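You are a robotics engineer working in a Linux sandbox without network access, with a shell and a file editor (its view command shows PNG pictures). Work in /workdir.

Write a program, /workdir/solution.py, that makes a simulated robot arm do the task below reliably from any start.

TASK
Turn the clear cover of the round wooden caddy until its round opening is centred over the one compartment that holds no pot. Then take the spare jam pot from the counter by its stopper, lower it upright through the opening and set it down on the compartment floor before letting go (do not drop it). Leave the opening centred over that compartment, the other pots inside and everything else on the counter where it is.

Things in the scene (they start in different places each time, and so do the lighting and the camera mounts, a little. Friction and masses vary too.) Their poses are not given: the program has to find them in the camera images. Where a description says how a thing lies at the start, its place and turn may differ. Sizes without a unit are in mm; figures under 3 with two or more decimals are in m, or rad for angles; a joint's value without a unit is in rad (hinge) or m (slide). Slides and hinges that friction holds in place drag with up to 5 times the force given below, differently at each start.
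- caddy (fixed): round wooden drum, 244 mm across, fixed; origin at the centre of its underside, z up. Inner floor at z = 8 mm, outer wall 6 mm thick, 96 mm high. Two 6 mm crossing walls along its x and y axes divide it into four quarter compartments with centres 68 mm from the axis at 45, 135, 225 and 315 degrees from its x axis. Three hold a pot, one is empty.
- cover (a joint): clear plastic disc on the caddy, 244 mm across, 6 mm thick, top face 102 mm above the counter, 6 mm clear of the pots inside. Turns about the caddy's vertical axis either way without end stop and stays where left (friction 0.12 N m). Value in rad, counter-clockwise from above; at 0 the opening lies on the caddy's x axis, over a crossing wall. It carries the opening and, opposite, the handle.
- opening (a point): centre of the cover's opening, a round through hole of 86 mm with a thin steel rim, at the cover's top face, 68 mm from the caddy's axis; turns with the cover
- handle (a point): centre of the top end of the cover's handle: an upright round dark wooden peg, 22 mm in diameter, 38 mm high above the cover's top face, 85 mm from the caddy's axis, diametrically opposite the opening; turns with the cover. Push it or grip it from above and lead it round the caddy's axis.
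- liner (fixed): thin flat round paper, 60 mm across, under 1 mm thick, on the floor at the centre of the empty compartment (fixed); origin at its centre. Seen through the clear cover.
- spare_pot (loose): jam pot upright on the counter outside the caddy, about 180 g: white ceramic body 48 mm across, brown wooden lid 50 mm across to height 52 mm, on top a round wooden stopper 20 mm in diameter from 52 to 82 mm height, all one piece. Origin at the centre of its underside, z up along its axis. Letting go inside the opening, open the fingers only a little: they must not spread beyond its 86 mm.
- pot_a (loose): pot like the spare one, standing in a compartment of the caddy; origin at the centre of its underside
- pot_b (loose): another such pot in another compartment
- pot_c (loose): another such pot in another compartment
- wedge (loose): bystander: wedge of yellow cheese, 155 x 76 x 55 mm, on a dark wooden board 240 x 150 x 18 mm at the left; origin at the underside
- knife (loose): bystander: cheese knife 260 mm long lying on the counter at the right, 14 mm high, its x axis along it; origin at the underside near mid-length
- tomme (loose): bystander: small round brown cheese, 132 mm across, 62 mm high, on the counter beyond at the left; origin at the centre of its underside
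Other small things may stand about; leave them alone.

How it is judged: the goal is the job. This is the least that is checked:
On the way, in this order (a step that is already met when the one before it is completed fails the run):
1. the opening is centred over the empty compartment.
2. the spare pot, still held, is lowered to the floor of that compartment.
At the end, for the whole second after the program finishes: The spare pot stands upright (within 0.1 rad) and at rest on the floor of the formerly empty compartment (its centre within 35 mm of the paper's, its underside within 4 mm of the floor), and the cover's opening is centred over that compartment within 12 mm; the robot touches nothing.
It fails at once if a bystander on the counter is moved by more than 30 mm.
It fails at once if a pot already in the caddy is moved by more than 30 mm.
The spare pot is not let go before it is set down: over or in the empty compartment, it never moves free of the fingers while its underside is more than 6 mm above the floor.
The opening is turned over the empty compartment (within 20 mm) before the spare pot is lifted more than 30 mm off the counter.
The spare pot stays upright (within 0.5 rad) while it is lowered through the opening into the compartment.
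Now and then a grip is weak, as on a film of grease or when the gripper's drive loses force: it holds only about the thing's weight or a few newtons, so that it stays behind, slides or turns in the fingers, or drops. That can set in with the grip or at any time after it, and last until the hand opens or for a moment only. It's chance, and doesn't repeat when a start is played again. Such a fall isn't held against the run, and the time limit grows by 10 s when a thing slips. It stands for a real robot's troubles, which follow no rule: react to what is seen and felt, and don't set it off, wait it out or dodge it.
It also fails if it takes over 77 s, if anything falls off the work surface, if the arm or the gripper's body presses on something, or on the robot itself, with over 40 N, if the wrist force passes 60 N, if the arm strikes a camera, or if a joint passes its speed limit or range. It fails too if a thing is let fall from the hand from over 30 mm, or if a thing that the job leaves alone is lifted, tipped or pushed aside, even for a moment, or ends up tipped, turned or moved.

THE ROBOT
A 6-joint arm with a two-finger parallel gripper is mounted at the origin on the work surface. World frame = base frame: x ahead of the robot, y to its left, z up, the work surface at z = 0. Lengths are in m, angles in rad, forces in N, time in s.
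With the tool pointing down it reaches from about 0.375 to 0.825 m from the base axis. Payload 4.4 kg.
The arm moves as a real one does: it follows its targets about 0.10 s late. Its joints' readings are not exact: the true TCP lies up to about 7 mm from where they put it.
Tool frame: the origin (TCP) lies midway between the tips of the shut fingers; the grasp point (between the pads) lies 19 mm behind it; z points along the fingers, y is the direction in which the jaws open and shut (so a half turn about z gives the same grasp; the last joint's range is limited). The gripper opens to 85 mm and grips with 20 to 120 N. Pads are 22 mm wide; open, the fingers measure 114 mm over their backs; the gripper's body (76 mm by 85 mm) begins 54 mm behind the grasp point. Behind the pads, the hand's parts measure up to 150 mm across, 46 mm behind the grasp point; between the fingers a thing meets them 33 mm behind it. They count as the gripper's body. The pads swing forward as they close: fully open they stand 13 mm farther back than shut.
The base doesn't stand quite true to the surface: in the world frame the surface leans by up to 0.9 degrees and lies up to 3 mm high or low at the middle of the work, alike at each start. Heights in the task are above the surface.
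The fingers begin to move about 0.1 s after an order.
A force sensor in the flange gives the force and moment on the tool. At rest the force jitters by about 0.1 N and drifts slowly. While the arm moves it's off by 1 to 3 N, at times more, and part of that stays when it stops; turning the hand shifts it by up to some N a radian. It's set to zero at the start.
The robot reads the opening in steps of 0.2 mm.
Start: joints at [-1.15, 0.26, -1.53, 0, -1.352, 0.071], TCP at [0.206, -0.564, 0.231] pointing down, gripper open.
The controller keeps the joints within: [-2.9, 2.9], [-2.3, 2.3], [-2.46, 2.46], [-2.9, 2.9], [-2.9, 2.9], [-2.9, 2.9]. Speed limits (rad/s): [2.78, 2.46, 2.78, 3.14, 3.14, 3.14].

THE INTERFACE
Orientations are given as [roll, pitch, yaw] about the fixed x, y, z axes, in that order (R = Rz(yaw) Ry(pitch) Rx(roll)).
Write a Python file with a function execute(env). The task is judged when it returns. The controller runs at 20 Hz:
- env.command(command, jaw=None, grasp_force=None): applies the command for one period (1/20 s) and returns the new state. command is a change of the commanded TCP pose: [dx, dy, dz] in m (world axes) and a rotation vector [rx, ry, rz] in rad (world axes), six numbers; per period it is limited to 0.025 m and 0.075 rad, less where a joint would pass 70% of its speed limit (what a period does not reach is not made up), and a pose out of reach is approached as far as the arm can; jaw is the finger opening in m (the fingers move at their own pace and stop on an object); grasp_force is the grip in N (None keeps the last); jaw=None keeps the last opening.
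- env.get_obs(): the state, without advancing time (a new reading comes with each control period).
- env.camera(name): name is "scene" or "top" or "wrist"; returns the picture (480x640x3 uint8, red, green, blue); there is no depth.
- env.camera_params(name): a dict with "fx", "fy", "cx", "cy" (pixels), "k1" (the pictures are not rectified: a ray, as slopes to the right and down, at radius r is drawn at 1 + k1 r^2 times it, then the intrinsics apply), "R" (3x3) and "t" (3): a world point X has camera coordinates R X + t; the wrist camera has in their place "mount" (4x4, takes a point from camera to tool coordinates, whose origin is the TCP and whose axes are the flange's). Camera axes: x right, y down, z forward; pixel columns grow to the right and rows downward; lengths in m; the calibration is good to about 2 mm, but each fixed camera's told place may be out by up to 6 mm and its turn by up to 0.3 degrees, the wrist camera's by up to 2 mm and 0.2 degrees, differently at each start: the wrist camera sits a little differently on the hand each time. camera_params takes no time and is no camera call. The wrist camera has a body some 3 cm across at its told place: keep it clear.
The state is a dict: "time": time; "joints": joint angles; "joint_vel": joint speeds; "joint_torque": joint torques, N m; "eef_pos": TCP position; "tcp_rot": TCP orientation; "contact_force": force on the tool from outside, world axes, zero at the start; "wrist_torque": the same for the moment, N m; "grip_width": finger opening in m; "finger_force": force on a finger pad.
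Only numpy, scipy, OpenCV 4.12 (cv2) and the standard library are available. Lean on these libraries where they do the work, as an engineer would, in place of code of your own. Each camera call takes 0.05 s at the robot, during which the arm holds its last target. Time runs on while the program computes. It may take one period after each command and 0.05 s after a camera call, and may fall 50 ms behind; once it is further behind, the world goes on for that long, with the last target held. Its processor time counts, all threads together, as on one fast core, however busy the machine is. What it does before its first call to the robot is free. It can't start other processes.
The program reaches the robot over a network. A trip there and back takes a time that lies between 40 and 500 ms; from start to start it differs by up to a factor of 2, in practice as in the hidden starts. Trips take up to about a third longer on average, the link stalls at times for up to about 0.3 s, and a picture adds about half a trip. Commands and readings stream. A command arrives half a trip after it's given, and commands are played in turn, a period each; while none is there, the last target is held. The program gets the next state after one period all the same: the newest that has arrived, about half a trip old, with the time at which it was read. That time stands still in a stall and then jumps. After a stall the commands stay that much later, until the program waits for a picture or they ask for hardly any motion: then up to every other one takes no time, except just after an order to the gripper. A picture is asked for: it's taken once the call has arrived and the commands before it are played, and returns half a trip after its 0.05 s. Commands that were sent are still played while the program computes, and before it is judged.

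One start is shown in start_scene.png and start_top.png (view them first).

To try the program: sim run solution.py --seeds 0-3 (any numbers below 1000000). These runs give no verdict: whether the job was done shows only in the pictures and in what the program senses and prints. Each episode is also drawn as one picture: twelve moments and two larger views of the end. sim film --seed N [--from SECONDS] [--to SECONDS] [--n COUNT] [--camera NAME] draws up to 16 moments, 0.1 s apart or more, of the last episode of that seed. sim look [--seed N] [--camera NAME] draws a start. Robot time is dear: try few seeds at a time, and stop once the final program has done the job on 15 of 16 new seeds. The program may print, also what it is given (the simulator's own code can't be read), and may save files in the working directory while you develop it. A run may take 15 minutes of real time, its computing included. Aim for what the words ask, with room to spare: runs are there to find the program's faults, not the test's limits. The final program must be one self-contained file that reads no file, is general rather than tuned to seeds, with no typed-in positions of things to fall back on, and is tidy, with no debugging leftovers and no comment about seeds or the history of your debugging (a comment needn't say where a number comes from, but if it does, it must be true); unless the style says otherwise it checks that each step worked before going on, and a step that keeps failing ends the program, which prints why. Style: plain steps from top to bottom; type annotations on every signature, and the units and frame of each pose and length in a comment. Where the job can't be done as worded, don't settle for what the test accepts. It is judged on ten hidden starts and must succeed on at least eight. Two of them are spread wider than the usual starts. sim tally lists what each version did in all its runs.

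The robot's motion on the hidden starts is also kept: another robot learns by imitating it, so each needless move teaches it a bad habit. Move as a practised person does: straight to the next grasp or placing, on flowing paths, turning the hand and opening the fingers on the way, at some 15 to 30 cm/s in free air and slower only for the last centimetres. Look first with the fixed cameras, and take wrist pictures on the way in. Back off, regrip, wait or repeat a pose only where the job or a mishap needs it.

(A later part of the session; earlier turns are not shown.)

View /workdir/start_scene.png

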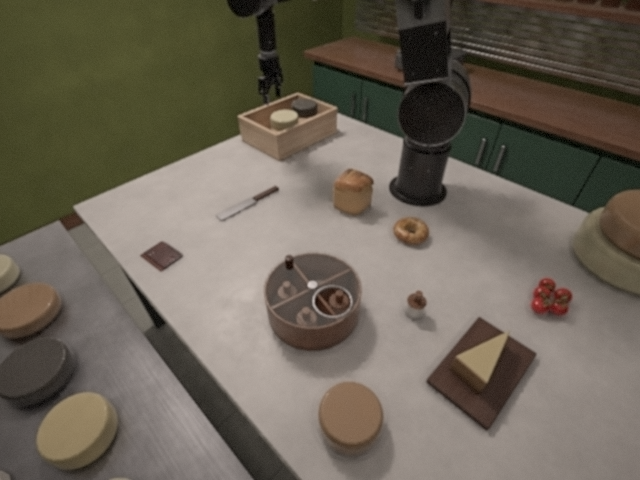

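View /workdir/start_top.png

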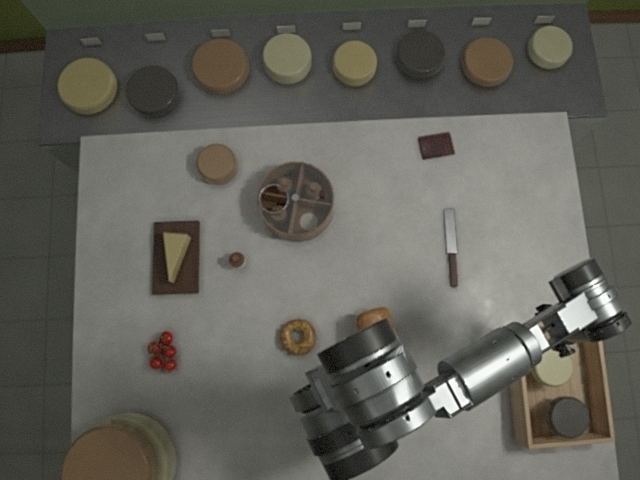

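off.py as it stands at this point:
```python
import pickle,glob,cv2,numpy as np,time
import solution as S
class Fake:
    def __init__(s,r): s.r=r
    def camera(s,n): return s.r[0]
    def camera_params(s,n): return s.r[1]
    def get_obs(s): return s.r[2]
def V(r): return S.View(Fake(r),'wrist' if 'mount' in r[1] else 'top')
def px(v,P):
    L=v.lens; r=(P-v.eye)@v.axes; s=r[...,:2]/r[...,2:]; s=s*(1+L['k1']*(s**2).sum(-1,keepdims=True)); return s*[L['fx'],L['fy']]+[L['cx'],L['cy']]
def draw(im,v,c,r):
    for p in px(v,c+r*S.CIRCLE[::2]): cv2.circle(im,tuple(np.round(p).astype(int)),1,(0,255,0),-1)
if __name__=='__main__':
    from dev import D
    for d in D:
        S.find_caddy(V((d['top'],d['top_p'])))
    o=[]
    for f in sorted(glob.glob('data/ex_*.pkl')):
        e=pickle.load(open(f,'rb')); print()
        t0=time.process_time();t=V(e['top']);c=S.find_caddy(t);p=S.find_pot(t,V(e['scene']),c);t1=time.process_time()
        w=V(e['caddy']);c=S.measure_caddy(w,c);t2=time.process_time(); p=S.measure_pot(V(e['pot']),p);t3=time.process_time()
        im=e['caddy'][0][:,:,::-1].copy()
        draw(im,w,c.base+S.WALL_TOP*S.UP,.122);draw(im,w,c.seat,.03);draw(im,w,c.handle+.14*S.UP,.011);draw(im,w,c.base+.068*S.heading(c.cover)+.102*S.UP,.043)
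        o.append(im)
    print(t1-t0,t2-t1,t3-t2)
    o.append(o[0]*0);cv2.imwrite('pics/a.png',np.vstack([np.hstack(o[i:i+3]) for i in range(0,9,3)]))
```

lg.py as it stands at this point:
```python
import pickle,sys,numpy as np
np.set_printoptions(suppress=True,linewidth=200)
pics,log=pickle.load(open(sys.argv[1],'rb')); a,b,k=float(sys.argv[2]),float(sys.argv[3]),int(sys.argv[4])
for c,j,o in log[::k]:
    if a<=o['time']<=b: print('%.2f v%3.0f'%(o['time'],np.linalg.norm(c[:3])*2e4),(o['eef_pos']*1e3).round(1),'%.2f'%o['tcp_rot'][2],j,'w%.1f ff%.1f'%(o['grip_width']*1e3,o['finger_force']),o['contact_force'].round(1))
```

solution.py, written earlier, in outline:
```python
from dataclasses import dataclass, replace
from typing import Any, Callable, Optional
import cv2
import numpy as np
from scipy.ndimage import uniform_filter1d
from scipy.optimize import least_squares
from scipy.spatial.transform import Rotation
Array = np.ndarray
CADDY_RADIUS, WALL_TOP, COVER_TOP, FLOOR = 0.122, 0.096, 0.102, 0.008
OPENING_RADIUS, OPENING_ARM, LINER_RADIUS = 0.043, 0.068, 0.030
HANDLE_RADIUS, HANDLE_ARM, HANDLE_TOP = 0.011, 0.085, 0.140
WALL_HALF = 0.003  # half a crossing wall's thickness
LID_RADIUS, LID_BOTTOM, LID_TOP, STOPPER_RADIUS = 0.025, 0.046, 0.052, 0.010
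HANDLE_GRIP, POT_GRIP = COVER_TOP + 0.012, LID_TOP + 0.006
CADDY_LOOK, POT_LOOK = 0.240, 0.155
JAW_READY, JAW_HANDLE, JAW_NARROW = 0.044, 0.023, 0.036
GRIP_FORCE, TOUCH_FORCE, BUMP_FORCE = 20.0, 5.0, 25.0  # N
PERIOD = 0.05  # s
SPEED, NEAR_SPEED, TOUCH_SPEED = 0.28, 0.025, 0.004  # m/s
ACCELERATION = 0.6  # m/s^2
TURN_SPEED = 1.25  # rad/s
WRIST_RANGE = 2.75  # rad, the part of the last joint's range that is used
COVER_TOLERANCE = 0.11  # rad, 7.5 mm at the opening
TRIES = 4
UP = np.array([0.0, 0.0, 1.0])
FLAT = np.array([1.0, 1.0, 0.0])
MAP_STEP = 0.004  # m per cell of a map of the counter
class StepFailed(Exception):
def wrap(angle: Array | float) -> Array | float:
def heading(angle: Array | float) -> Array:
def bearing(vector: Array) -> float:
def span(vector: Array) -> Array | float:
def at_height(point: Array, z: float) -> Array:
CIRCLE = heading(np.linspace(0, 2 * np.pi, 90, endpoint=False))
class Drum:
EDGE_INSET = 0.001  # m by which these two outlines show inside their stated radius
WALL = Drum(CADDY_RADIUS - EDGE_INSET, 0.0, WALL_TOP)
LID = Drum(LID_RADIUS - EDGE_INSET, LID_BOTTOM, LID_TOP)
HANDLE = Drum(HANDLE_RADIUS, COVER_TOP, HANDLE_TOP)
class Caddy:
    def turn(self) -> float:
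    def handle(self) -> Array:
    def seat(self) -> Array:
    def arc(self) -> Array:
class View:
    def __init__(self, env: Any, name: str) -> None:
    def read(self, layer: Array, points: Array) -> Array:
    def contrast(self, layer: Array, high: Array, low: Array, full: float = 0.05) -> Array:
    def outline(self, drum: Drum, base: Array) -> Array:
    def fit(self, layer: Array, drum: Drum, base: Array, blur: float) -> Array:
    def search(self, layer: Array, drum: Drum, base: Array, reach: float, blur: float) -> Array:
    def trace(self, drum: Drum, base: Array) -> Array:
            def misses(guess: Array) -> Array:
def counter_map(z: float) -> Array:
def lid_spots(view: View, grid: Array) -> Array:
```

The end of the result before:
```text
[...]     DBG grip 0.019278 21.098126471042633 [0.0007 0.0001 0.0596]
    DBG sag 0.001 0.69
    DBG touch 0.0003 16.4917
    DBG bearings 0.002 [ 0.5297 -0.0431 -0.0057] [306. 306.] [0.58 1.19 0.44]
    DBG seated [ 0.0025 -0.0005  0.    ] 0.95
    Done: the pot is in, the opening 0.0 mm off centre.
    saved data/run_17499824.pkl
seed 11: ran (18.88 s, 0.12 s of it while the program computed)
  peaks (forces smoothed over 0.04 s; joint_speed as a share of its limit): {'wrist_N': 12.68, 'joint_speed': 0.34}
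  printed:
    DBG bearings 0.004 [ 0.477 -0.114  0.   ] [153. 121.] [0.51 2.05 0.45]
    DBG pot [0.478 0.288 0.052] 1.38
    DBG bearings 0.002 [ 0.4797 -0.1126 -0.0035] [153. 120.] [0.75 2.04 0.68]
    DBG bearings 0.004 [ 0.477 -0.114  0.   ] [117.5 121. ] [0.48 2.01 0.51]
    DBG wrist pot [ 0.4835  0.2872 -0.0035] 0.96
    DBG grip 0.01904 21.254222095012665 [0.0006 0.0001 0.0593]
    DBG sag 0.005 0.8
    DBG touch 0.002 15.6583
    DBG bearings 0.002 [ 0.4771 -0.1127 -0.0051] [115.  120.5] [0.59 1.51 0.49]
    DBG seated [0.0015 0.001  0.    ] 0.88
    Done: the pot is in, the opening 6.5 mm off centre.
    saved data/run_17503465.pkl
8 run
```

```bash
cd /workdir; cat > t6.py <<'E'
from off import *
from solution import *
np.set_printoptions(suppress=True)
S.print=lambda *a:None
o=[]
for f in sorted(glob.glob('data/run_*.pkl')):
    e,log=pickle.load(open(f,'rb')); c=find_caddy(V(e[0])); m=measure_caddy(V(e[2]),c)
    fin=measure_caddy(V(e[-1]),m); hv=measure_caddy(V(e[-2]),m); k=read_bearings(V(e[3]),c.base,.004,c)
    i=max(i for i,l in enumerate(log) if abs(l[2]['grip_width']-.0231)<.0005 and l[1]>.02 and l[2]['time']<e[3][2]['time']); st=log[i][2]
    err=st['eef_pos']-m.arc[-1]; y=heading(st['tcp_rot'][2]-np.pi/2); tang=-heading(m.empty+np.pi/2)
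    s=np.sign(tang@y)
    print(f,'handle err along tool y: final %.1f hover %.1f top %.1f | tracking %.1f'%(-fin.turn*85*s,-hv.turn*85*s,-k.turn*85*s,err@y*1e3), 'dir',np.sign(m.turn)*s)
    v=V(e[4]); st=e[4][2]; T=Rotation.from_euler('xyz',st['tcp_rot']).as_matrix(); w=st['grip_width']/2
    im=cv2.resize(e[4][0][290:450,260:520,::-1],None,fx=2,fy=2)
    P=np.array([[x,y,z] for x in(-.011,.011) for y in(-w,w) for z in(-.003,-.04)])@T.T+st['eef_pos']
    for p in px(v,P): cv2.circle(im,tuple(np.round((p-[260,290])*2+.5).astype(int)),2,(0,255,0),-1)
    o.append(im)
cv2.imwrite('pics/a.png',np.vstack([np.hstack(o[i:i+4]) for i in(0,4)]))
E
python3 t6.py
```

View /workdir/pics/a.png

```text
data/run_17475276.pkl handle err along tool y: final 3.0 hover 3.0 top -0.7 | tracking 1.4 dir 1.0
data/run_17475288.pkl handle err along tool y: final 2.2 hover 3.0 top 0.7 | tracking 2.3 dir -1.0
data/run_17475353.pkl handle err along tool y: final 3.7 hover 3.0 top -0.0 | tracking 0.9 dir 1.0
data/run_17476137.pkl handle err along tool y: final -4.5 hover -3.0 top -2.2 | tracking -0.8 dir 1.0
data/run_17499824.pkl handle err along tool y: final -0.0 hover -0.0 top -2.2 | tracking 1.9 dir 1.0
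data/run_17501077.pkl handle err along tool y: final 2.2 hover 2.2 top -0.0 | tracking 3.5 dir -1.0
data/run_17502656.pkl handle err along tool y: final 1.5 hover 5.2 top -0.7 | tracking 3.1 dir -1.0
data/run_17503465.pkl handle err along tool y: final 8.2 hover 8.2 top 5.2 | tracking 1.7 dir 1.0
```

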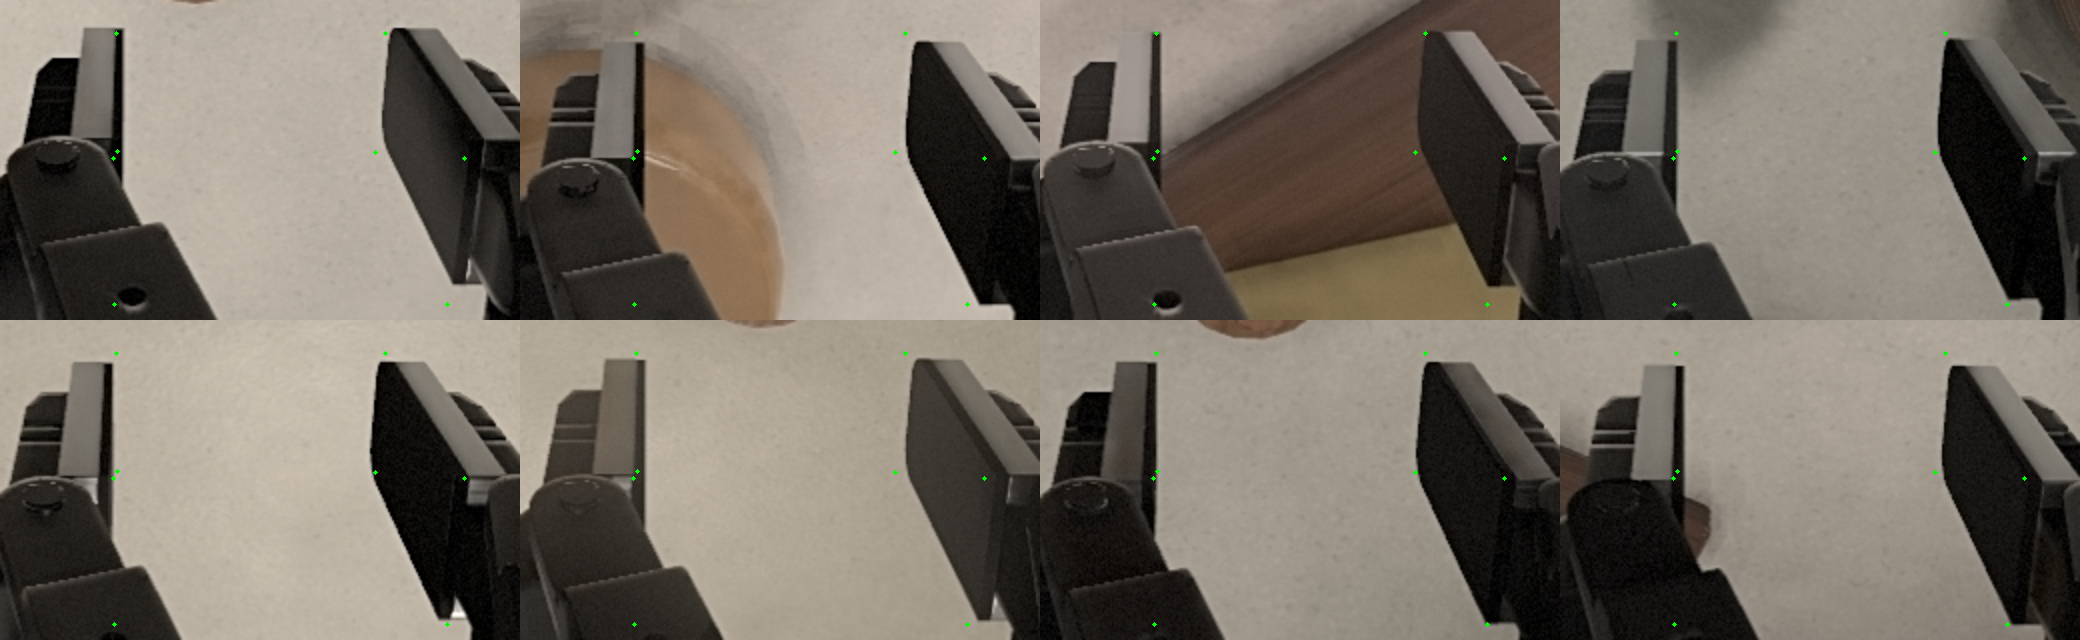

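```bash
cd /workdir; python3 lg.py data/run_17503465.pkl 2 8.2 2; cat > t7.py <<'E'
from off import *
from solution import *
import sys
e,log=pickle.load(open(sys.argv[1],'rb')); c=find_caddy(V(e[0])); o=[]
for i in (2,-2,-1):
    w=V(e[i]); c=measure_caddy(w,c); im=e[i][0][:,:,::-1].copy(); print(e[i][2]['time'],e[i][2]['eef_pos'],e[i][2]['tcp_rot'],e[i][2]['joint_vel'].round(3))
    draw(im,w,c.base+S.WALL_TOP*S.UP,.121);draw(im,w,c.seat,.03);draw(im,w,c.base+.104*UP,.012);draw(im,w,c.handle+.14*S.UP,.011);draw(im,w,c.base+.068*S.heading(c.cover)+.102*S.UP,.043); o.append(im)
cv2.imwrite('pics/a.png',np.hstack(o))
E
python3 t7.py data/run_17503465.pkl
```

View /workdir/pics/a.png

```text
2.03 v280 [ 392.  -290.   239.2] -0.75 0.044 w44.0 ff0.0 [ 2.4 -0.2  0.2]
2.13 v280 [ 407.9 -266.8  239.5] -0.71 0.044 w44.0 ff0.0 [ 2.2 -1.   0.9]
2.23 v280 [ 422.5 -243.1  239.5] -0.67 0.044 w44.0 ff0.0 [ 1.  -0.8 -0.3]
2.33 v270 [ 436.  -219.   239.1] -0.63 0.044 w44.0 ff0.0 [ 1.7 -1.1 -0.3]
2.43 v227 [ 451.2 -195.9  239.7] -0.59 0.044 w44.0 ff0.0 [ 1.6 -0.9  1. ]
2.53 v164 [ 467.  -173.7  240.6] -0.55 0.044 w44.0 ff0.0 [ 0.5 -0.7  2. ]
2.63 v 88 [ 480.6 -154.3  240.7] -0.52 0.044 w44.0 ff0.0 [1.5 0.6 0.6]
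2.73 v 63 [ 489.8 -139.9  240.2] -0.49 0.044 w44.0 ff0.0 [ 2.3  0.5 -0.6]
2.83 v 22 [ 495.6 -132.2  240.3] -0.48 0.044 w44.0 ff0.0 [ 2.  -0.1  0.6]
2.93 v  0 [ 499.7 -128.8  240.6] -0.47 0.044 w44.0 ff0.0 [ 1.8 -0.4  1. ]
3.22 v 12 [ 501.6 -127.3  240.4] -0.47 0.044 w44.0 ff0.0 [ 1.4 -0.2  0.1]
3.32 v 46 [ 501.6 -127.3  240.4] -0.47 0.044 w44.0 ff0.0 [ 1.4 -0.3  0.2]
3.42 v102 [ 502.  -127.3  240.4] -0.47 0.044 w44.0 ff0.0 [1.8 0.3 0.1]
3.52 v165 [ 503.4 -127.6  239.1] -0.47 0.044 w44.0 ff0.0 [ 0.1 -0.1  1.8]
3.62 v225 [ 510.9 -129.   233.6] -0.47 0.044 w44.0 ff0.0 [ 1.9 -0.7  1.7]
3.72 v263 [ 521.2 -132.9  221.9] -0.47 0.044 w44.0 ff0.0 [0.5 1.3 0.8]
3.82 v227 [ 533.7 -138.7  204.4] -0.47 0.044 w44.0 ff0.0 [ 2.1  0.8 -0.3]
3.92 v168 [ 546.7 -144.8  181.7] -0.47 0.044 w44.0 ff0.0 [3.7 1.3 0.8]
4.02 v115 [ 554.4 -148.7  156.3] -0.47 0.044 w44.0 ff0.0 [2.7 0.6 0. ]
4.12 v 77 [ 558.3 -150.   137.8] -0.47 0.044 w44.0 ff0.0 [ 1.3 -0.5 -0. ]
4.22 v 52 [ 558.2 -150.1  127.3] -0.47 0.044 w44.0 ff0.0 [1.7 0.5 0.4]
4.32 v 32 [ 556.3 -150.3  121. ] -0.47 0.044 w44.0 ff0.0 [ 2.  -0.9 -0.8]
4.42 v 10 [ 556.3 -150.8  117.9] -0.47 0.044 w44.0 ff0.0 [2.3 0.1 0.3]
4.52 v  0 [ 557.4 -151.5  116.8] -0.47 0.023 w44.0 ff0.0 [2.2 0.5 0.7]
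4.62 v  0 [ 557.5 -151.7  115.3] -0.47 0.023 w44.0 ff0.0 [1.4 0.1 0.6]
4.72 v  0 [ 556.7 -151.6  113.2] -0.47 0.023 w36.9 ff0.0 [2.5 0.1 0.5]
4.82 v  0 [ 556.3 -151.6  111.8] -0.47 0.023 w23.6 ff2.9 [5.8 5.5 5.7]
4.92 v 20 [ 556.3 -151.5  111.6] -0.47 0.023 w23.1 ff3.0 [6.3 5.1 6.4]
5.02 v 74 [ 556.3 -151.6  111.6] -0.47 0.023 w23.1 ff3.0 [6.4 5.  6.4]
5.12 v105 [ 555.6 -152.7  111.4] -0.50 0.023 w23.1 ff3.0 [3.3 6.6 7.3]
5.22 v106 [ 552.2 -157.7  109.5] -0.57 0.023 w23.1 ff3.1 [5.8 5.8 6. ]
5.32 v103 [ 545.6 -165.7  106.9] -0.69 0.023 w23.1 ff3.1 [5.5 4.3 6.3]
5.42 v 67 [ 537.5 -173.9  105.8] -0.81 0.023 w23.1 ff3.0 [4.8 4.8 6.6]
5.52 v 15 [ 529.1 -180.5  106.1] -0.93 0.023 w23.1 ff2.8 [ 3.3  7.6 -1.1]
5.62 v  0 [ 522.5 -184.8  106.7] -1.01 0.023 w23.1 ff2.8 [ 4.4  4.3 -5.2]
5.72 v  0 [ 520.2 -186.2  107.6] -1.04 0.023 w23.1 ff2.8 [ 4.5  2.9 -5.8]
5.82 v  0 [ 520.2 -186.2  107.8] -1.04 0.044 w23.1 ff2.6 [ 4.4  3.8 -3.6]
5.92 v  0 [ 520.2 -186.3  107.8] -1.04 0.044 w23.6 ff0.3 [ 1.2 -0.6 -0.3]
6.02 v  0 [ 520.2 -186.3  107.8] -1.05 0.044 w37.6 ff0.0 [ 1.3 -0.7  0.4]
6.12 v  5 [ 520.2 -186.3  107.8] -1.05 0.044 w44.0 ff0.0 [ 1.  -0.8  0.4]
6.22 v 25 [ 520.2 -186.3  107.8] -1.05 0.044 w44.0 ff0.0 [ 0.9 -0.7  0.4]
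6.32 v 45 [ 520.5 -186.4  108.6] -1.05 0.044 w44.0 ff0.0 [ 0.3 -0.6 -0. ]
6.42 v 67 [ 521.4 -186.6  110.6] -1.05 0.044 w44.0 ff0.0 [ 0.8  0.1 -0.1]
6.52 v100 [ 519.9 -186.2  114.4] -1.05 0.044 w44.0 ff0.0 [ 0.2  0.2 -0.4]
6.62 v149 [ 520.  -186.2  122. ] -1.05 0.044 w44.0 ff0.0 [ 0.1  1.1 -0.3]
6.72 v206 [ 521.1 -186.5  133.1] -1.05 0.044 w44.0 ff0.0 [ 1.3 -0.  -1.7]
6.82 v261 [ 521.3 -186.6  147.8] -1.05 0.044 w44.0 ff0.0 [ 0.9  2.3 -1.3]
6.92 v280 [ 521.3 -182.9  165.7] -1.06 0.044 w44.0 ff0.0 [ 1.9 -2.8  1.7]
7.02 v280 [ 524.4 -165.2  182.7] -1.06 0.044 w44.0 ff0.0 [-0.9 -1.6  0.9]
7.12 v280 [ 526.1 -137.5  193.1] -1.06 0.044 w44.0 ff0.0 [ 0.5 -0.7  0.5]
7.22 v280 [ 522.6 -107.6  194.3] -1.05 0.044 w44.0 ff0.0 [ 0.7 -0.8  0.4]
7.32 v280 [517.2 -78.8 191.6] -1.05 0.044 w44.0 ff0.0 [-1.  -1.9 -0.1]
7.42 v280 [512.9 -50.6 188.1] -1.05 0.044 w44.0 ff0.0 [-0.6 -0.6 -0.2]
7.52 v280 [510.5 -22.6 185.2] -1.05 0.044 w44.0 ff0.0 [-1.6 -0.1 -0.3]
7.62 v280 [508.    5.3 182.8] -1.05 0.044 w44.0 ff0.0 [-0.3  0.1  0.2]
7.72 v280 [505.5  33.4 180.7] -1.05 0.044 w44.0 ff0.0 [0.2 0.4 0.6]
7.82 v280 [503.3  61.5 179.6] -1.05 0.044 w44.0 ff0.0 [ 0.4 -0.4  1.4]
7.92 v280 [500.5  89.4 178.8] -1.05 0.044 w44.0 ff0.0 [-0.4 -0.7 -1.1]
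8.02 v280 [495.2 116.6 175. ] -1.05 0.044 w44.0 ff0.0 [-0.3 -0.1  0.2]
8.12 v280 [490.7 143.6 170.9] -1.05 0.044 w44.0 ff0.0 [ 0.  -1.5  0.6]
DBG bearings 0.004 [ 0.477 -0.114  0.   ] [153. 121.] [0.51 2.05 0.45]
DBG bearings 0.002 [ 0.4797 -0.1126 -0.0035] [153. 120.] [0.75 2.04 0.68]
3.1667 [ 0.50169237 -0.1273038   0.24035477] [-3.14141326e+00 -3.80085350e-04 -4.71765757e-01] [ 0.001 -0.001  0.001  0.001 -0.004  0.001]
DBG bearings 0.002 [ 0.4773 -0.1129 -0.0059] [115.  120.5] [0.47 1.55 0.48]
13.3583 [ 0.44577662 -0.0543086   0.18593084] [ 3.13966388e+00  1.29303850e-03 -1.05010494e+00] [-0.001  0.015  0.     0.     0.006 -0.003]
DBG bearings 0.002 [ 0.4771 -0.1127 -0.0051] [115.  120.5] [0.59 1.51 0.49]
17.4917 [ 0.44658735 -0.05375816  0.18111809] [-3.13955272e+00 -1.14095660e-03 -1.04882194e+00] [ 0.001  0.026 -0.001  0.001 -0.002  0.   ]
```

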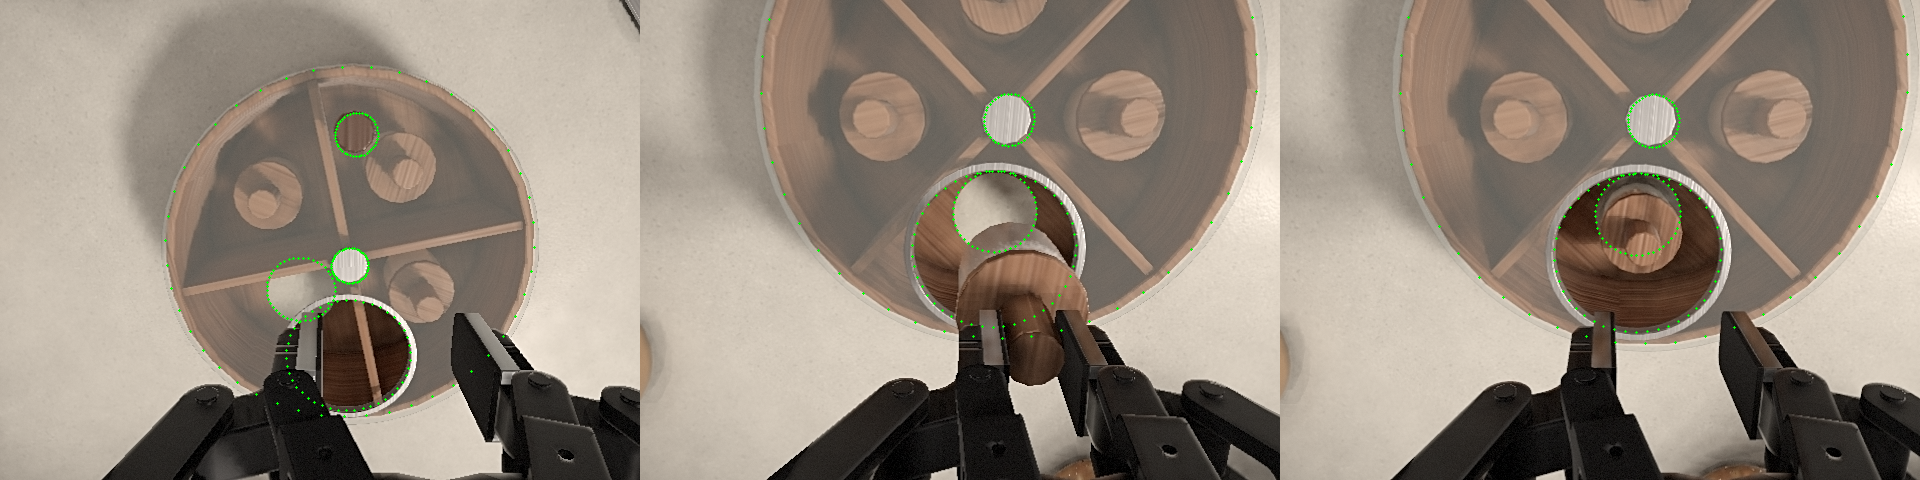

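```bash
cd /workdir; cat > drop.py <<'E'

import random as _r
_cmd=_Rec.command
def _drop(s,c,jaw=None,grasp_force=None):
    if not hasattr(s,'n'): s.n=0; s.at=_r.SystemRandom().choice(DROPS); print('drop at',s.at)
    if jaw==0.0:
        s.n+=1
        if s.at<=s.n<s.at+3: jaw=0.0225
    return _cmd(s,c,jaw,grasp_force)
_Rec.command=_drop
E
cat > hp.py <<'E'
_f=Arm.fingers
def _fing(s,jaw):
    if JAW_HANDLE in(jaw,s.jaw): s.look()
    _f(s,jaw)
Arm.fingers=_fing
DROPS=[30,33,36,39]
E
mv data/run_* old/; cat solution.py tail.py drop.py hp.py > run.py; sim run run.py --seeds 3,5,7,11 | grep -v bearings
```

```text
seed 3: ran (18.6 s, 0.07 s of it while the program computed)
  peaks (forces smoothed over 0.04 s; joint_speed as a share of its limit): {'wrist_N': 14.02, 'joint_speed': 0.49}
  printed:
    DBG pot [0.382 0.384 0.052] 1.4
    drop at 36
    DBG wrist pot [ 0.38    0.3884 -0.001 ] 0.89
    DBG grip 0.01904 20.864033102989197 [0.0002 0.0005 0.0594]
    The pot slipped from the fingers.
    DBG slipped 0.0 1.0
    DBG wrist pot [ 0.5618 -0.0522 -0.0042] 0.0
    DBG slipped 0.102 0.0
    DBG seated [-0.0255 -0.0255  0.    ] 0.0
    Stopped: the wrist camera shows no upright spare pot.
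    saved data/run_17636695.pkl
seed 5: ran (25.51 s, 0.18 s of it while the program computed)
  peaks (forces smoothed over 0.04 s; joint_speed as a share of its limit): {'wrist_N': 12.86, 'joint_speed': 0.44}
  printed:
    DBG pot [0.406 0.404 0.052] 1.29
    drop at 39
    DBG wrist pot [ 0.4035  0.405  -0.0037] 0.9
    DBG grip 0.019278 21.334289610385895 [0.0004 0.0004 0.0594]
    The pot slipped from the fingers.
    DBG slipped 0.0 0.9482215
    DBG wrist pot [ 0.3992  0.3985 -0.0034] 0.88
    DBG grip 0.01904 21.85670167207718 [ 0.0005 -0.0002  0.0589]
    DBG sag 0.0205 0.69
    DBG touch -0.0031 22.3167
    DBG seated [-0.002  -0.0035  0.    ] 0.91
    Done: the pot is in, the opening 2.4 mm off centre.
    saved data/run_17652380.pkl
seed 7: ran (17.67 s, 0.12 s of it while the program computed)
  peaks (forces smoothed over 0.04 s; joint_speed as a share of its limit): {'wrist_N': 11.15, 'joint_speed': 0.47}
  printed:
    DBG pot [0.454 0.204 0.052] 1.41
    drop at 36
    DBG wrist pot [ 0.452   0.2056 -0.0028] 0.94
    DBG grip 0.019278 20.179561972618103 [-0.0004 -0.0004  0.0572]
    The pot slipped from the fingers.
    DBG slipped 0.0 1.0
    DBG wrist pot [ 0.7858 -0.2202 -0.0048] 0.0
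    DBG slipped 0.102 0.51649237
    DBG wrist pot [0.6315 0.006  0.0845] 0.25
    DBG seated [-0.0255 -0.0255  0.    ] 0.39
    Stopped: the wrist camera shows no upright spare pot.
    saved data/run_17635911.pkl
seed 11: ran (24.62 s, 0.17 s of it while the program computed)
  peaks (forces smoothed over 0.04 s; joint_speed as a share of its limit): {'wrist_N': 17.38, 'joint_speed': 0.34}
  printed:
    DBG pot [0.478 0.288 0.052] 1.38
    drop at 39
    DBG wrist pot [ 0.4835  0.2872 -0.0035] 0.96
    DBG grip 0.01904 21.24820590019226 [0.0007 0.0001 0.0593]
    The pot slipped from the fingers.
    DBG slipped 0.0 0.7359529
    DBG wrist pot [ 0.4531  0.0351 -0.004 ] 0.73
    DBG grip 0.019278 20.782779157161713 [0.0005 0.0005 0.0593]
    DBG sag 0.0005 0.72
    DBG touch -0.0006 21.375
    DBG seated [0.0015 0.     0.    ] 0.89
    Done: the pot is in, the opening 5.9 mm off centre.
    saved data/run_17644615.pkl
seed 3 drawn, picture: /workdir/pics/film_44_3.png
seed 5 drawn, picture: /workdir/pics/film_44_5.png
seed 7 drawn, picture: /workdir/pics/film_44_7.png
seed 11 drawn, picture: /workdir/pics/film_44_11.png
4 run
```

```bash
cd /workdir; python3 - <<'E'
import pickle,numpy as np,cv2
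rows=[]
for f in (17636695,17652380,17635911,17644615):
    pics,_=pickle.load(open('data/run_%s.pkl'%f,'rb'))
    ims=[p[0][:,:,::-1] for p in pics if 'mount' in p[1]]; ims.append(ims[0]*0)
    rows.append(np.hstack([ims[i] for i in(1,2,4,5)]))
cv2.imwrite('pics/a.png',cv2.resize(np.vstack(rows),None,fx=.75,fy=.75,interpolation=cv2.INTER_AREA))
E
python3 lg.py data/run_17652380.pkl 12.2 23 3; python3 lg.py data/run_17635911.pkl 14.3 17 2
```

View /workdir/pics/a.png

View /workdir/pics/film_44_3.png

```text
12.23 v 63 [403.9 405.3  55.6] -0.35 0.0 w19.3 ff20.4 [-2.2 -2.4 -0.6]
12.38 v116 [401.3 402.4  57.3] -0.35 0.0 w19.3 ff16.9 [-0.6 -2.6 -1.2]
12.53 v199 [399.1 399.8  68.9] -0.35 0.0 w19.3 ff10.3 [-1.9 -3.2 -1.8]
12.68 v  0 [401.1 402.1  95.8] -0.35 0.036 w5.0 ff0.0 [-2.4 -3.2 -1.2]
12.83 v  0 [404.  405.6 130. ] -0.35 0.036 w0.5 ff0.0 [-1.  -2.4  1.1]
12.98 v  0 [406.1 407.9 138.4] -0.35 0.036 w22.1 ff0.0 [-2.  -2.4  0.7]
13.13 v  5 [404.7 406.4 133.3] -0.35 0.036 w35.9 ff0.0 [-2.1 -2.6 -0.9]
13.28 v 34 [403.7 405.2 129.7] -0.35 0.036 w35.9 ff0.0 [-1.3 -2.9 -0.4]
13.43 v 66 [402.5 403.8 129.7] -0.35 0.036 w35.9 ff0.0 [-1.8 -2.9  0.1]
13.58 v117 [400.1 401.  132.8] -0.35 0.036 w35.9 ff0.0 [-1.8 -2.2 -0.5]
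13.73 v 83 [401.2 402.2 148.7] -0.35 0.036 w35.9 ff0.0 [-1.  -3.9 -1.1]
13.88 v  8 [404.  405.5 171.5] -0.35 0.036 w35.9 ff0.0 [-1.8 -2.7  1.2]
14.03 v  0 [405.1 406.7 181.6] -0.35 0.036 w35.9 ff0.0 [-1.9 -2.6  0.8]
14.37 v 45 [405.  405.4 179.9] -0.35 0.044 w35.9 ff0.0 [-2.  -2.5 -0.5]
14.52 v135 [404.5 404.9 177.8] -0.35 0.044 w44.0 ff0.0 [-2.  -1.7  1.1]
14.67 v223 [404.5 404.9 166.1] -0.35 0.044 w44.0 ff0.0 [-2.1 -2.3  1.1]
14.82 v199 [400.8 400.5 138.9] -0.35 0.044 w44.0 ff0.0 [-2.2 -3.3  1. ]
14.97 v116 [398.3 397.7 104.9] -0.35 0.044 w44.0 ff0.0 [-1.2 -2.1  0.4]
15.12 v 64 [396.8 395.8  76.6] -0.35 0.044 w44.0 ff0.0 [-2.6 -2.6 -0.2]
15.26 v 32 [398.  396.5  63.2] -0.35 0.044 w44.0 ff0.0 [-2.4 -1.9 -0.3]
15.42 v  4 [399.6 398.2  58.4] -0.35 0.044 w44.0 ff0.0 [-1.5 -2.6 -0.5]
15.57 v  0 [400.1 398.7  57.6] -0.35 0.0 w44.0 ff0.0 [-1.7 -2.7 -0.1]
15.72 v  0 [400.  398.6  56.5] -0.35 0.0 w39.3 ff0.0 [-1.9 -2.6 -0. ]
15.87 v  0 [399.7 398.3  55.5] -0.35 0.0 w19.0 ff21.9 [-1.8 -2.1  6.8]
16.02 v 22 [399.7 398.3  55.5] -0.35 0.0 w19.0 ff22.3 [-1.3 -0.8 11.9]
16.17 v 52 [399.6 398.2  55.4] -0.35 0.0 w19.5 ff8.4 [-2.  -2.3 -0.3]
16.32 v 95 [399.6 398.2  55.4] -0.35 0.0225 w19.5 ff8.0 [-1.8 -2.2 -0.6]
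16.47 v169 [396.6 394.7  59.3] -0.35 0.0 w22.1 ff0.0 [-0.1 -2.5 -0.2]
16.62 v256 [395.4 393.3  74.4] -0.35 0.0 w18.3 ff23.3 [-2.6 -3.5 -5. ]
16.77 v279 [397.6 395.9 103.8] -0.35 0.0 w18.3 ff19.8 [-2.7 -2.7 -1.4]
16.92 v280 [398.8 395.  141.6] -0.35 0.0 w18.3 ff19.8 [-2.1 -2.8 -3. ]
17.07 v280 [410.4 381.1 180. ] -0.35 0.0 w18.3 ff19.8 [-1.6 -1.2 -0.4]
17.22 v280 [432.2 350.5 201.5] -0.35 0.0 w18.3 ff19.8 [-0.7 -2.7 -2. ]
17.37 v280 [456.7 315.6 207.7] -0.35 0.0 w18.3 ff19.8 [-2.6 -2.7 -0.1]
17.52 v280 [479.4 279.5 207.8] -0.35 0.0 w18.3 ff19.8 [-1.3 -3.1 -0.9]
17.67 v280 [499.5 242.2 206.8] -0.35 0.0 w18.3 ff19.8 [-3.5 -2.7 -2.8]
17.82 v280 [521.8 206.7 207. ] -0.35 0.0 w18.3 ff19.8 [-3.3 -1.7 -3.2]
17.97 v279 [544.7 171.3 207. ] -0.35 0.0 w18.3 ff19.8 [-2.2 -2.7 -3.7]
18.12 v222 [567.1 135.8 206.8] -0.35 0.0 w18.3 ff19.8 [-1.7 -1.7 -1.7]
18.27 v132 [589.6 101.  206.1] -0.36 0.0 w18.3 ff19.8 [-3.1 -1.7 -2. ]
18.42 v 42 [608.2  72.3 202.1] -0.36 0.0 w18.3 ff19.8 [-0.7 -2.7 -1.6]
18.57 v  0 [616.2  55.6 192.7] -0.36 0.0 w18.3 ff19.8 [-0.2 -2.5 -1.9]
18.92 v 21 [619.7  52.8 183.4] -0.35 0.0 w18.3 ff19.8 [-1.6 -2.6 -1.7]
19.07 v105 [620.6  53.  183.4] -0.35 0.0 w18.3 ff19.8 [-2.7 -2.5 -1.5]
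19.22 v159 [623.6  53.5 180.4] -0.35 0.0 w18.3 ff19.8 [-1.6 -2.1 -0.8]
19.37 v158 [622.5  53.3 160.8] -0.35 0.0 w18.3 ff19.8 [-0.9 -1.6 -1. ]
19.52 v106 [618.9  52.7 130. ] -0.35 0.0 w18.3 ff19.8 [-1.5 -2.6 -3.3]
19.67 v 58 [617.2  52.4 105.2] -0.35 0.0 w18.3 ff19.8 [-1.8 -1.5 -3.4]
19.82 v 30 [618.   52.6  93.8] -0.35 0.0 w18.3 ff19.8 [-1.5 -2.6 -2.7]
19.97 v 13 [619.9  52.9  90.8] -0.35 0.0 w18.3 ff19.8 [-2.  -2.8 -1.9]
20.12 v  1 [620.3  52.9  88.7] -0.35 0.0 w18.3 ff19.8 [-2.2 -2.4 -1.7]
20.27 v  4 [619.8  52.9  86.4] -0.35 0.0 w18.3 ff19.8 [-2.  -2.9 -1.5]
20.42 v  4 [619.6  52.8  85.4] -0.35 0.0 w18.3 ff19.8 [-2.3 -3.1 -2.1]
20.57 v  4 [619.6  52.8  84.9] -0.35 0.0 w18.3 ff19.8 [-1.5 -2.7 -1.4]
20.72 v  4 [619.6  52.8  84.3] -0.35 0.0 w18.3 ff19.8 [-1.8 -3.4 -1.4]
20.87 v  4 [619.5  52.8  83.5] -0.35 0.0 w18.3 ff19.8 [-1.8 -2.9 -1.4]
21.02 v  4 [619.4  52.8  82.8] -0.35 0.0 w18.3 ff19.8 [-2.2 -3.2 -0.9]
21.17 v  4 [619.4  52.8  82.2] -0.35 0.0 w18.3 ff19.8 [-1.2 -3.3 -1.2]
21.32 v  4 [619.5  52.8  81.7] -0.35 0.0 w18.3 ff19.8 [-0.8 -2.9 -1.5]
21.47 v  4 [619.5  52.8  81.1] -0.35 0.0 w18.3 ff19.8 [-1.1 -2.4 -1.4]
21.62 v  4 [619.5  52.8  80.5] -0.35 0.0 w18.3 ff19.8 [-1.3 -2.9 -1.4]
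21.77 v  4 [619.5  52.8  79.9] -0.35 0.0 w18.3 ff19.8 [-1.5 -2.6 -1.4]
21.92 v  4 [619.5  52.8  79.3] -0.35 0.0 w18.3 ff19.8 [-1.4 -2.2 -2. ]
22.07 v  4 [619.5  52.8  78.7] -0.35 0.0 w18.3 ff19.8 [-1.4 -2.6 -1.9]
22.22 v  4 [619.5  52.8  78.1] -0.35 0.0 w18.3 ff20.1 [-0.7 -1.5  2.2]
22.37 v  0 [619.9  52.8  77.9] -0.35 0.036 w18.3 ff20.6 [-0.5 -0.4  7.9]
22.52 v  0 [620.   52.9  77.9] -0.35 0.036 w19.0 ff9.6 [-0.9 -1.7  4.9]
22.67 v  0 [620.   52.4  77.8] -0.35 0.036 w35.9 ff0.0 [-1.7 -1.7  0.4]
22.82 v 19 [620.   52.3  77.9] -0.35 0.036 w35.9 ff0.0 [-1.8 -1.9  0.2]
22.97 v 50 [620.   52.3  77.9] -0.35 0.036 w35.9 ff0.0 [-1.8 -1.9  0.3]
14.38 v 97 [548.1  93.  206.2] 0.32 0.0 w7.9 ff0.0 [-4.2  2.3 -0.8]
14.48 v  0 [565.5  72.4 204.5] 0.32 0.036 w0.0 ff0.0 [-5.7  1.1 -0.6]
14.58 v  0 [580.6  54.9 202.1] 0.32 0.036 w0.0 ff0.0 [-3.2  1.2 -0.7]
14.68 v  0 [590.6  42.  197.5] 0.32 0.036 w0.0 ff0.0 [-4.1  1.1  0.4]
14.78 v  0 [593.9  34.5 190.7] 0.32 0.036 w0.5 ff0.0 [-4.8  0.3  0. ]
14.88 v  0 [593.7  33.6 187.3] 0.32 0.036 w14.5 ff0.0 [-4.3  0.6 -0.1]
14.98 v  0 [594.6  33.7 187.6] 0.32 0.036 w29.5 ff0.0 [-4.   0.6 -0.1]
15.08 v  5 [595.2  33.8 188.3] 0.32 0.036 w35.9 ff0.0 [-4.   1.3  0.6]
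15.18 v 25 [595.6  33.9 188.9] 0.32 0.036 w35.9 ff0.0 [-4.3  1.1 -0.3]
15.22 v 45 [595.7  33.9 189. ] 0.32 0.036 w35.9 ff0.0 [-4.1  1.  -0.3]
15.38 v 67 [595.9  33.9 189.1] 0.32 0.036 w35.9 ff0.0 [-4.6  0.9 -0.3]
15.48 v100 [595.9  33.9 189.1] 0.32 0.036 w35.9 ff0.0 [-4.2  0.7 -0. ]
15.58 v103 [596.   33.9 189.6] 0.32 0.036 w35.9 ff0.0 [-4.9  1.  -0.5]
15.68 v 49 [594.3  33.7 191.8] 0.32 0.036 w35.9 ff0.0 [-4.6  1.5 -0.8]
15.78 v  7 [593.4  33.6 198.4] 0.32 0.036 w35.9 ff0.0 [-3.7  1.2 -0.7]
15.88 v  0 [594.6  33.8 209.7] 0.32 0.036 w35.9 ff0.0 [-4.6  1.9 -0.2]
```

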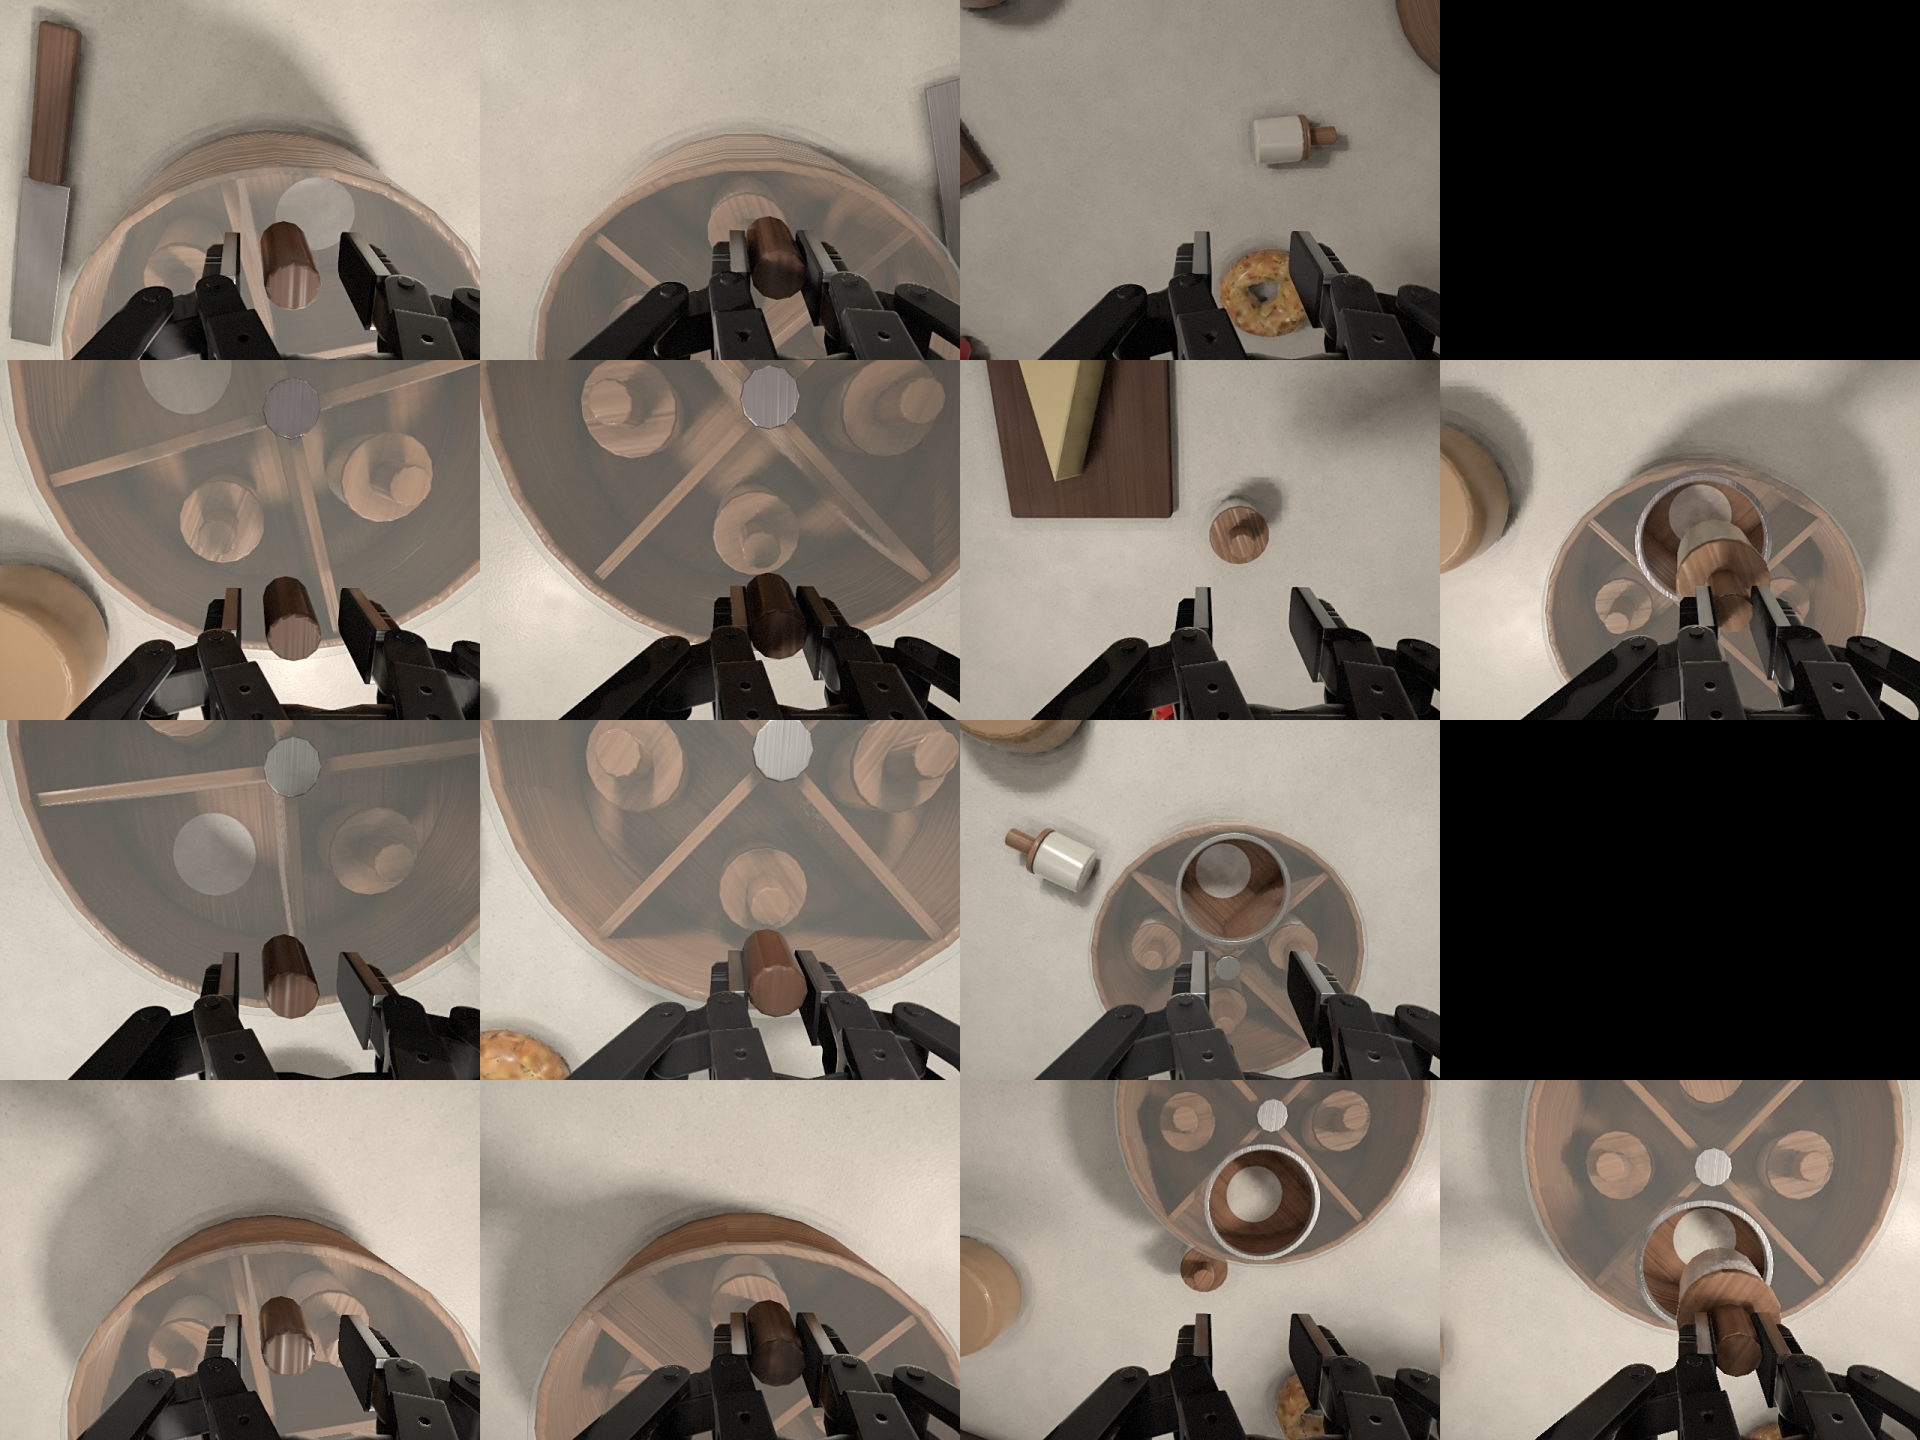

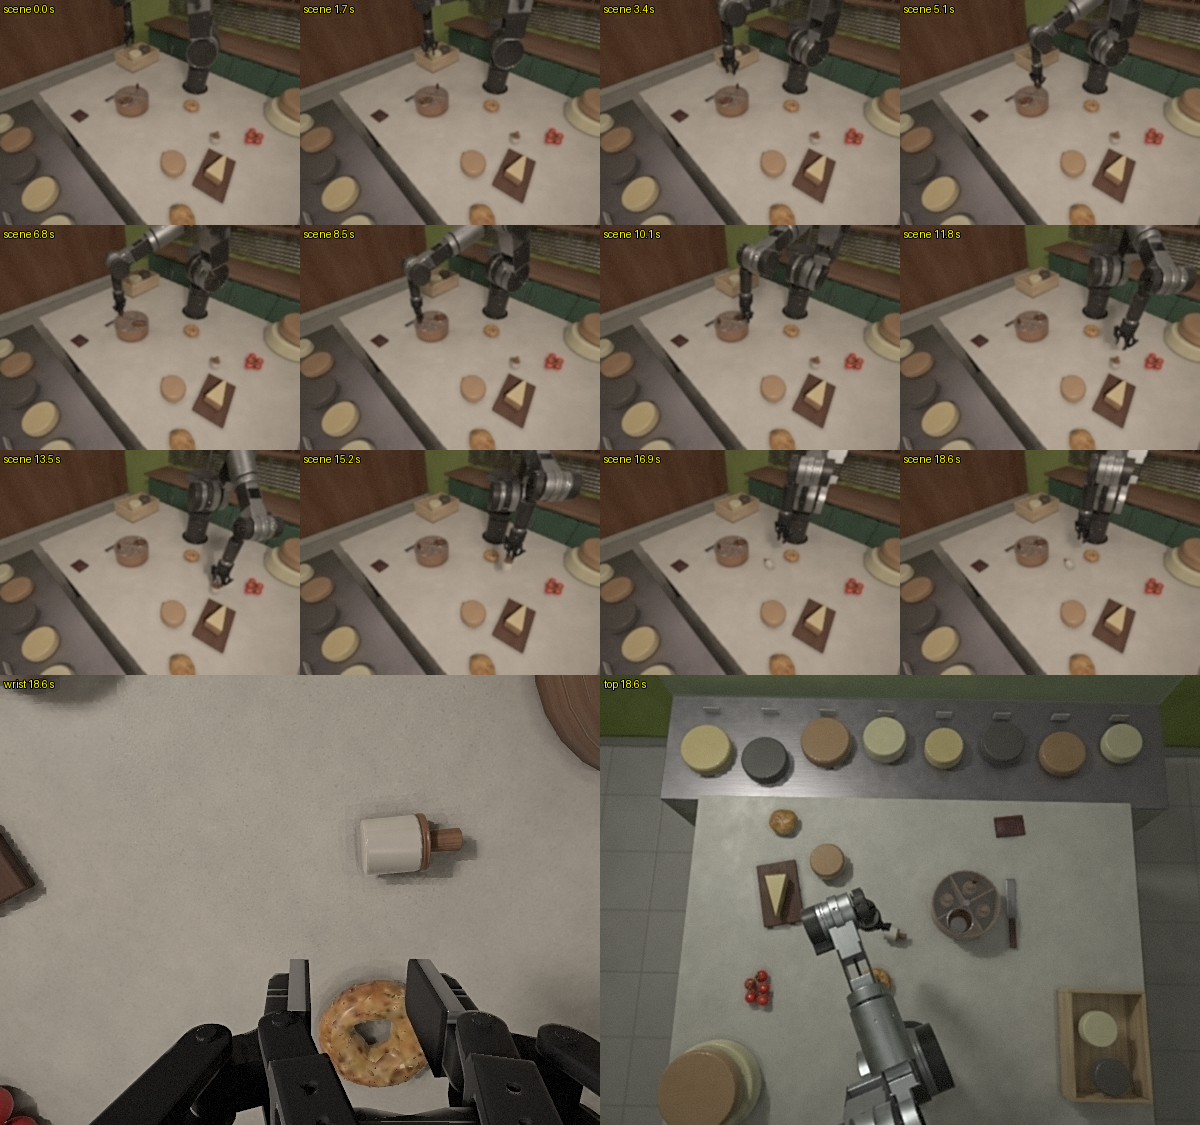

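```bash
cd /workdir; cat > t8.py <<'E'
from off import *
from solution import *
np.set_printoptions(suppress=True)
for f in (17636695,17652380,17635911,17644615):
    e,log=pickle.load(open('data/run_%s.pkl'%f,'rb')); print(f); c=find_caddy(V(e[0])); m=measure_caddy(V(e[2]),c)
    for i in (4,-1):
        try: print('   turn',np.degrees(measure_caddy(V(e[i]),m).turn))
        except StepFailed as x: print(x)
    print('   top',np.degrees(read_bearings(V(e[5]),c.base,.004,c).turn))
E
python3 t8.py
```

```text
17636695
DBG bearings 0.004 [ 0.523 -0.199  0.   ] [ 16.5 165. ] [0.58 1.7  0.36]
DBG bearings 0.002 [ 0.5201 -0.189  -0.0042] [ 15. 164.] [0.8  2.46 0.58]
DBG bearings 0.002 [ 0.5198 -0.189  -0.0018] [160.5 160.5] [0.31 0.17 0.26]
the caddy's opening and empty compartment cannot be made out
DBG bearings 0.002 [ 0.5064 -0.1952 -0.0042] [0. 0.] [0.   0.   0.06]
the caddy's opening and empty compartment cannot be made out
DBG bearings 0.004 [ 0.523 -0.199  0.   ] [160.5 165. ] [0.46 1.56 0.36]
   top 4.5
17652380
DBG bearings 0.004 [0.56  0.077 0.   ] [279. 341.] [0.51 1.65 0.38]
DBG bearings 0.002 [ 0.555   0.0764 -0.0063] [279.5 340. ] [0.74 2.65 0.6 ]
DBG bearings 0.002 [ 0.5563  0.0749 -0.0065] [342.  339.5] [0.34 0.8  0.19]
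   turn -2.4999999999999973
DBG bearings 0.002 [ 0.5584  0.0782 -0.006 ] [342.5 340.5] [0.45 1.29 0.41]
   turn -2.0000000000000284
DBG bearings 0.004 [0.56  0.077 0.   ] [341.5 341.5] [0.56 1.62 0.35]
   top 0.0
17635911
DBG bearings 0.004 [0.537 0.007 0.   ] [236.   18.5] [0.54 1.89 0.38]
DBG bearings 0.002 [ 0.5328  0.0109 -0.0048] [236.  18.] [0.83 2.23 0.62]
DBG bearings 0.002 [ 0.5346  0.0091 -0.0036] [16.  17.5] [0.44 0.99 0.26]
   turn 1.5000000000000084
DBG bearings 0.002 [ 0.5322  0.0108 -0.0035] [16.  18.5] [0.37 1.46 0.51]
   turn 2.4999999999999973
DBG bearings 0.004 [0.537 0.007 0.   ] [17.  18.5] [0.59 1.74 0.36]
   top 1.5000000000000084
17644615
DBG bearings 0.004 [ 0.477 -0.114  0.   ] [153. 121.] [0.51 2.05 0.45]
DBG bearings 0.002 [ 0.4797 -0.1126 -0.0037] [153. 120.] [0.75 2.07 0.67]
DBG bearings 0.002 [ 0.4804 -0.1104 -0.0035] [116.5 127.5] [0.29 0.16 0.38]
the caddy's opening and empty compartment cannot be made out
DBG bearings 0.002 [ 0.4771 -0.1128 -0.005 ] [115. 120.] [0.6  1.54 0.49]
   turn 4.999999999999995
DBG bearings 0.004 [ 0.477 -0.114  0.   ] [117.5 120.5] [0.49 2.   0.5 ]
   top 3.000000000000017
```

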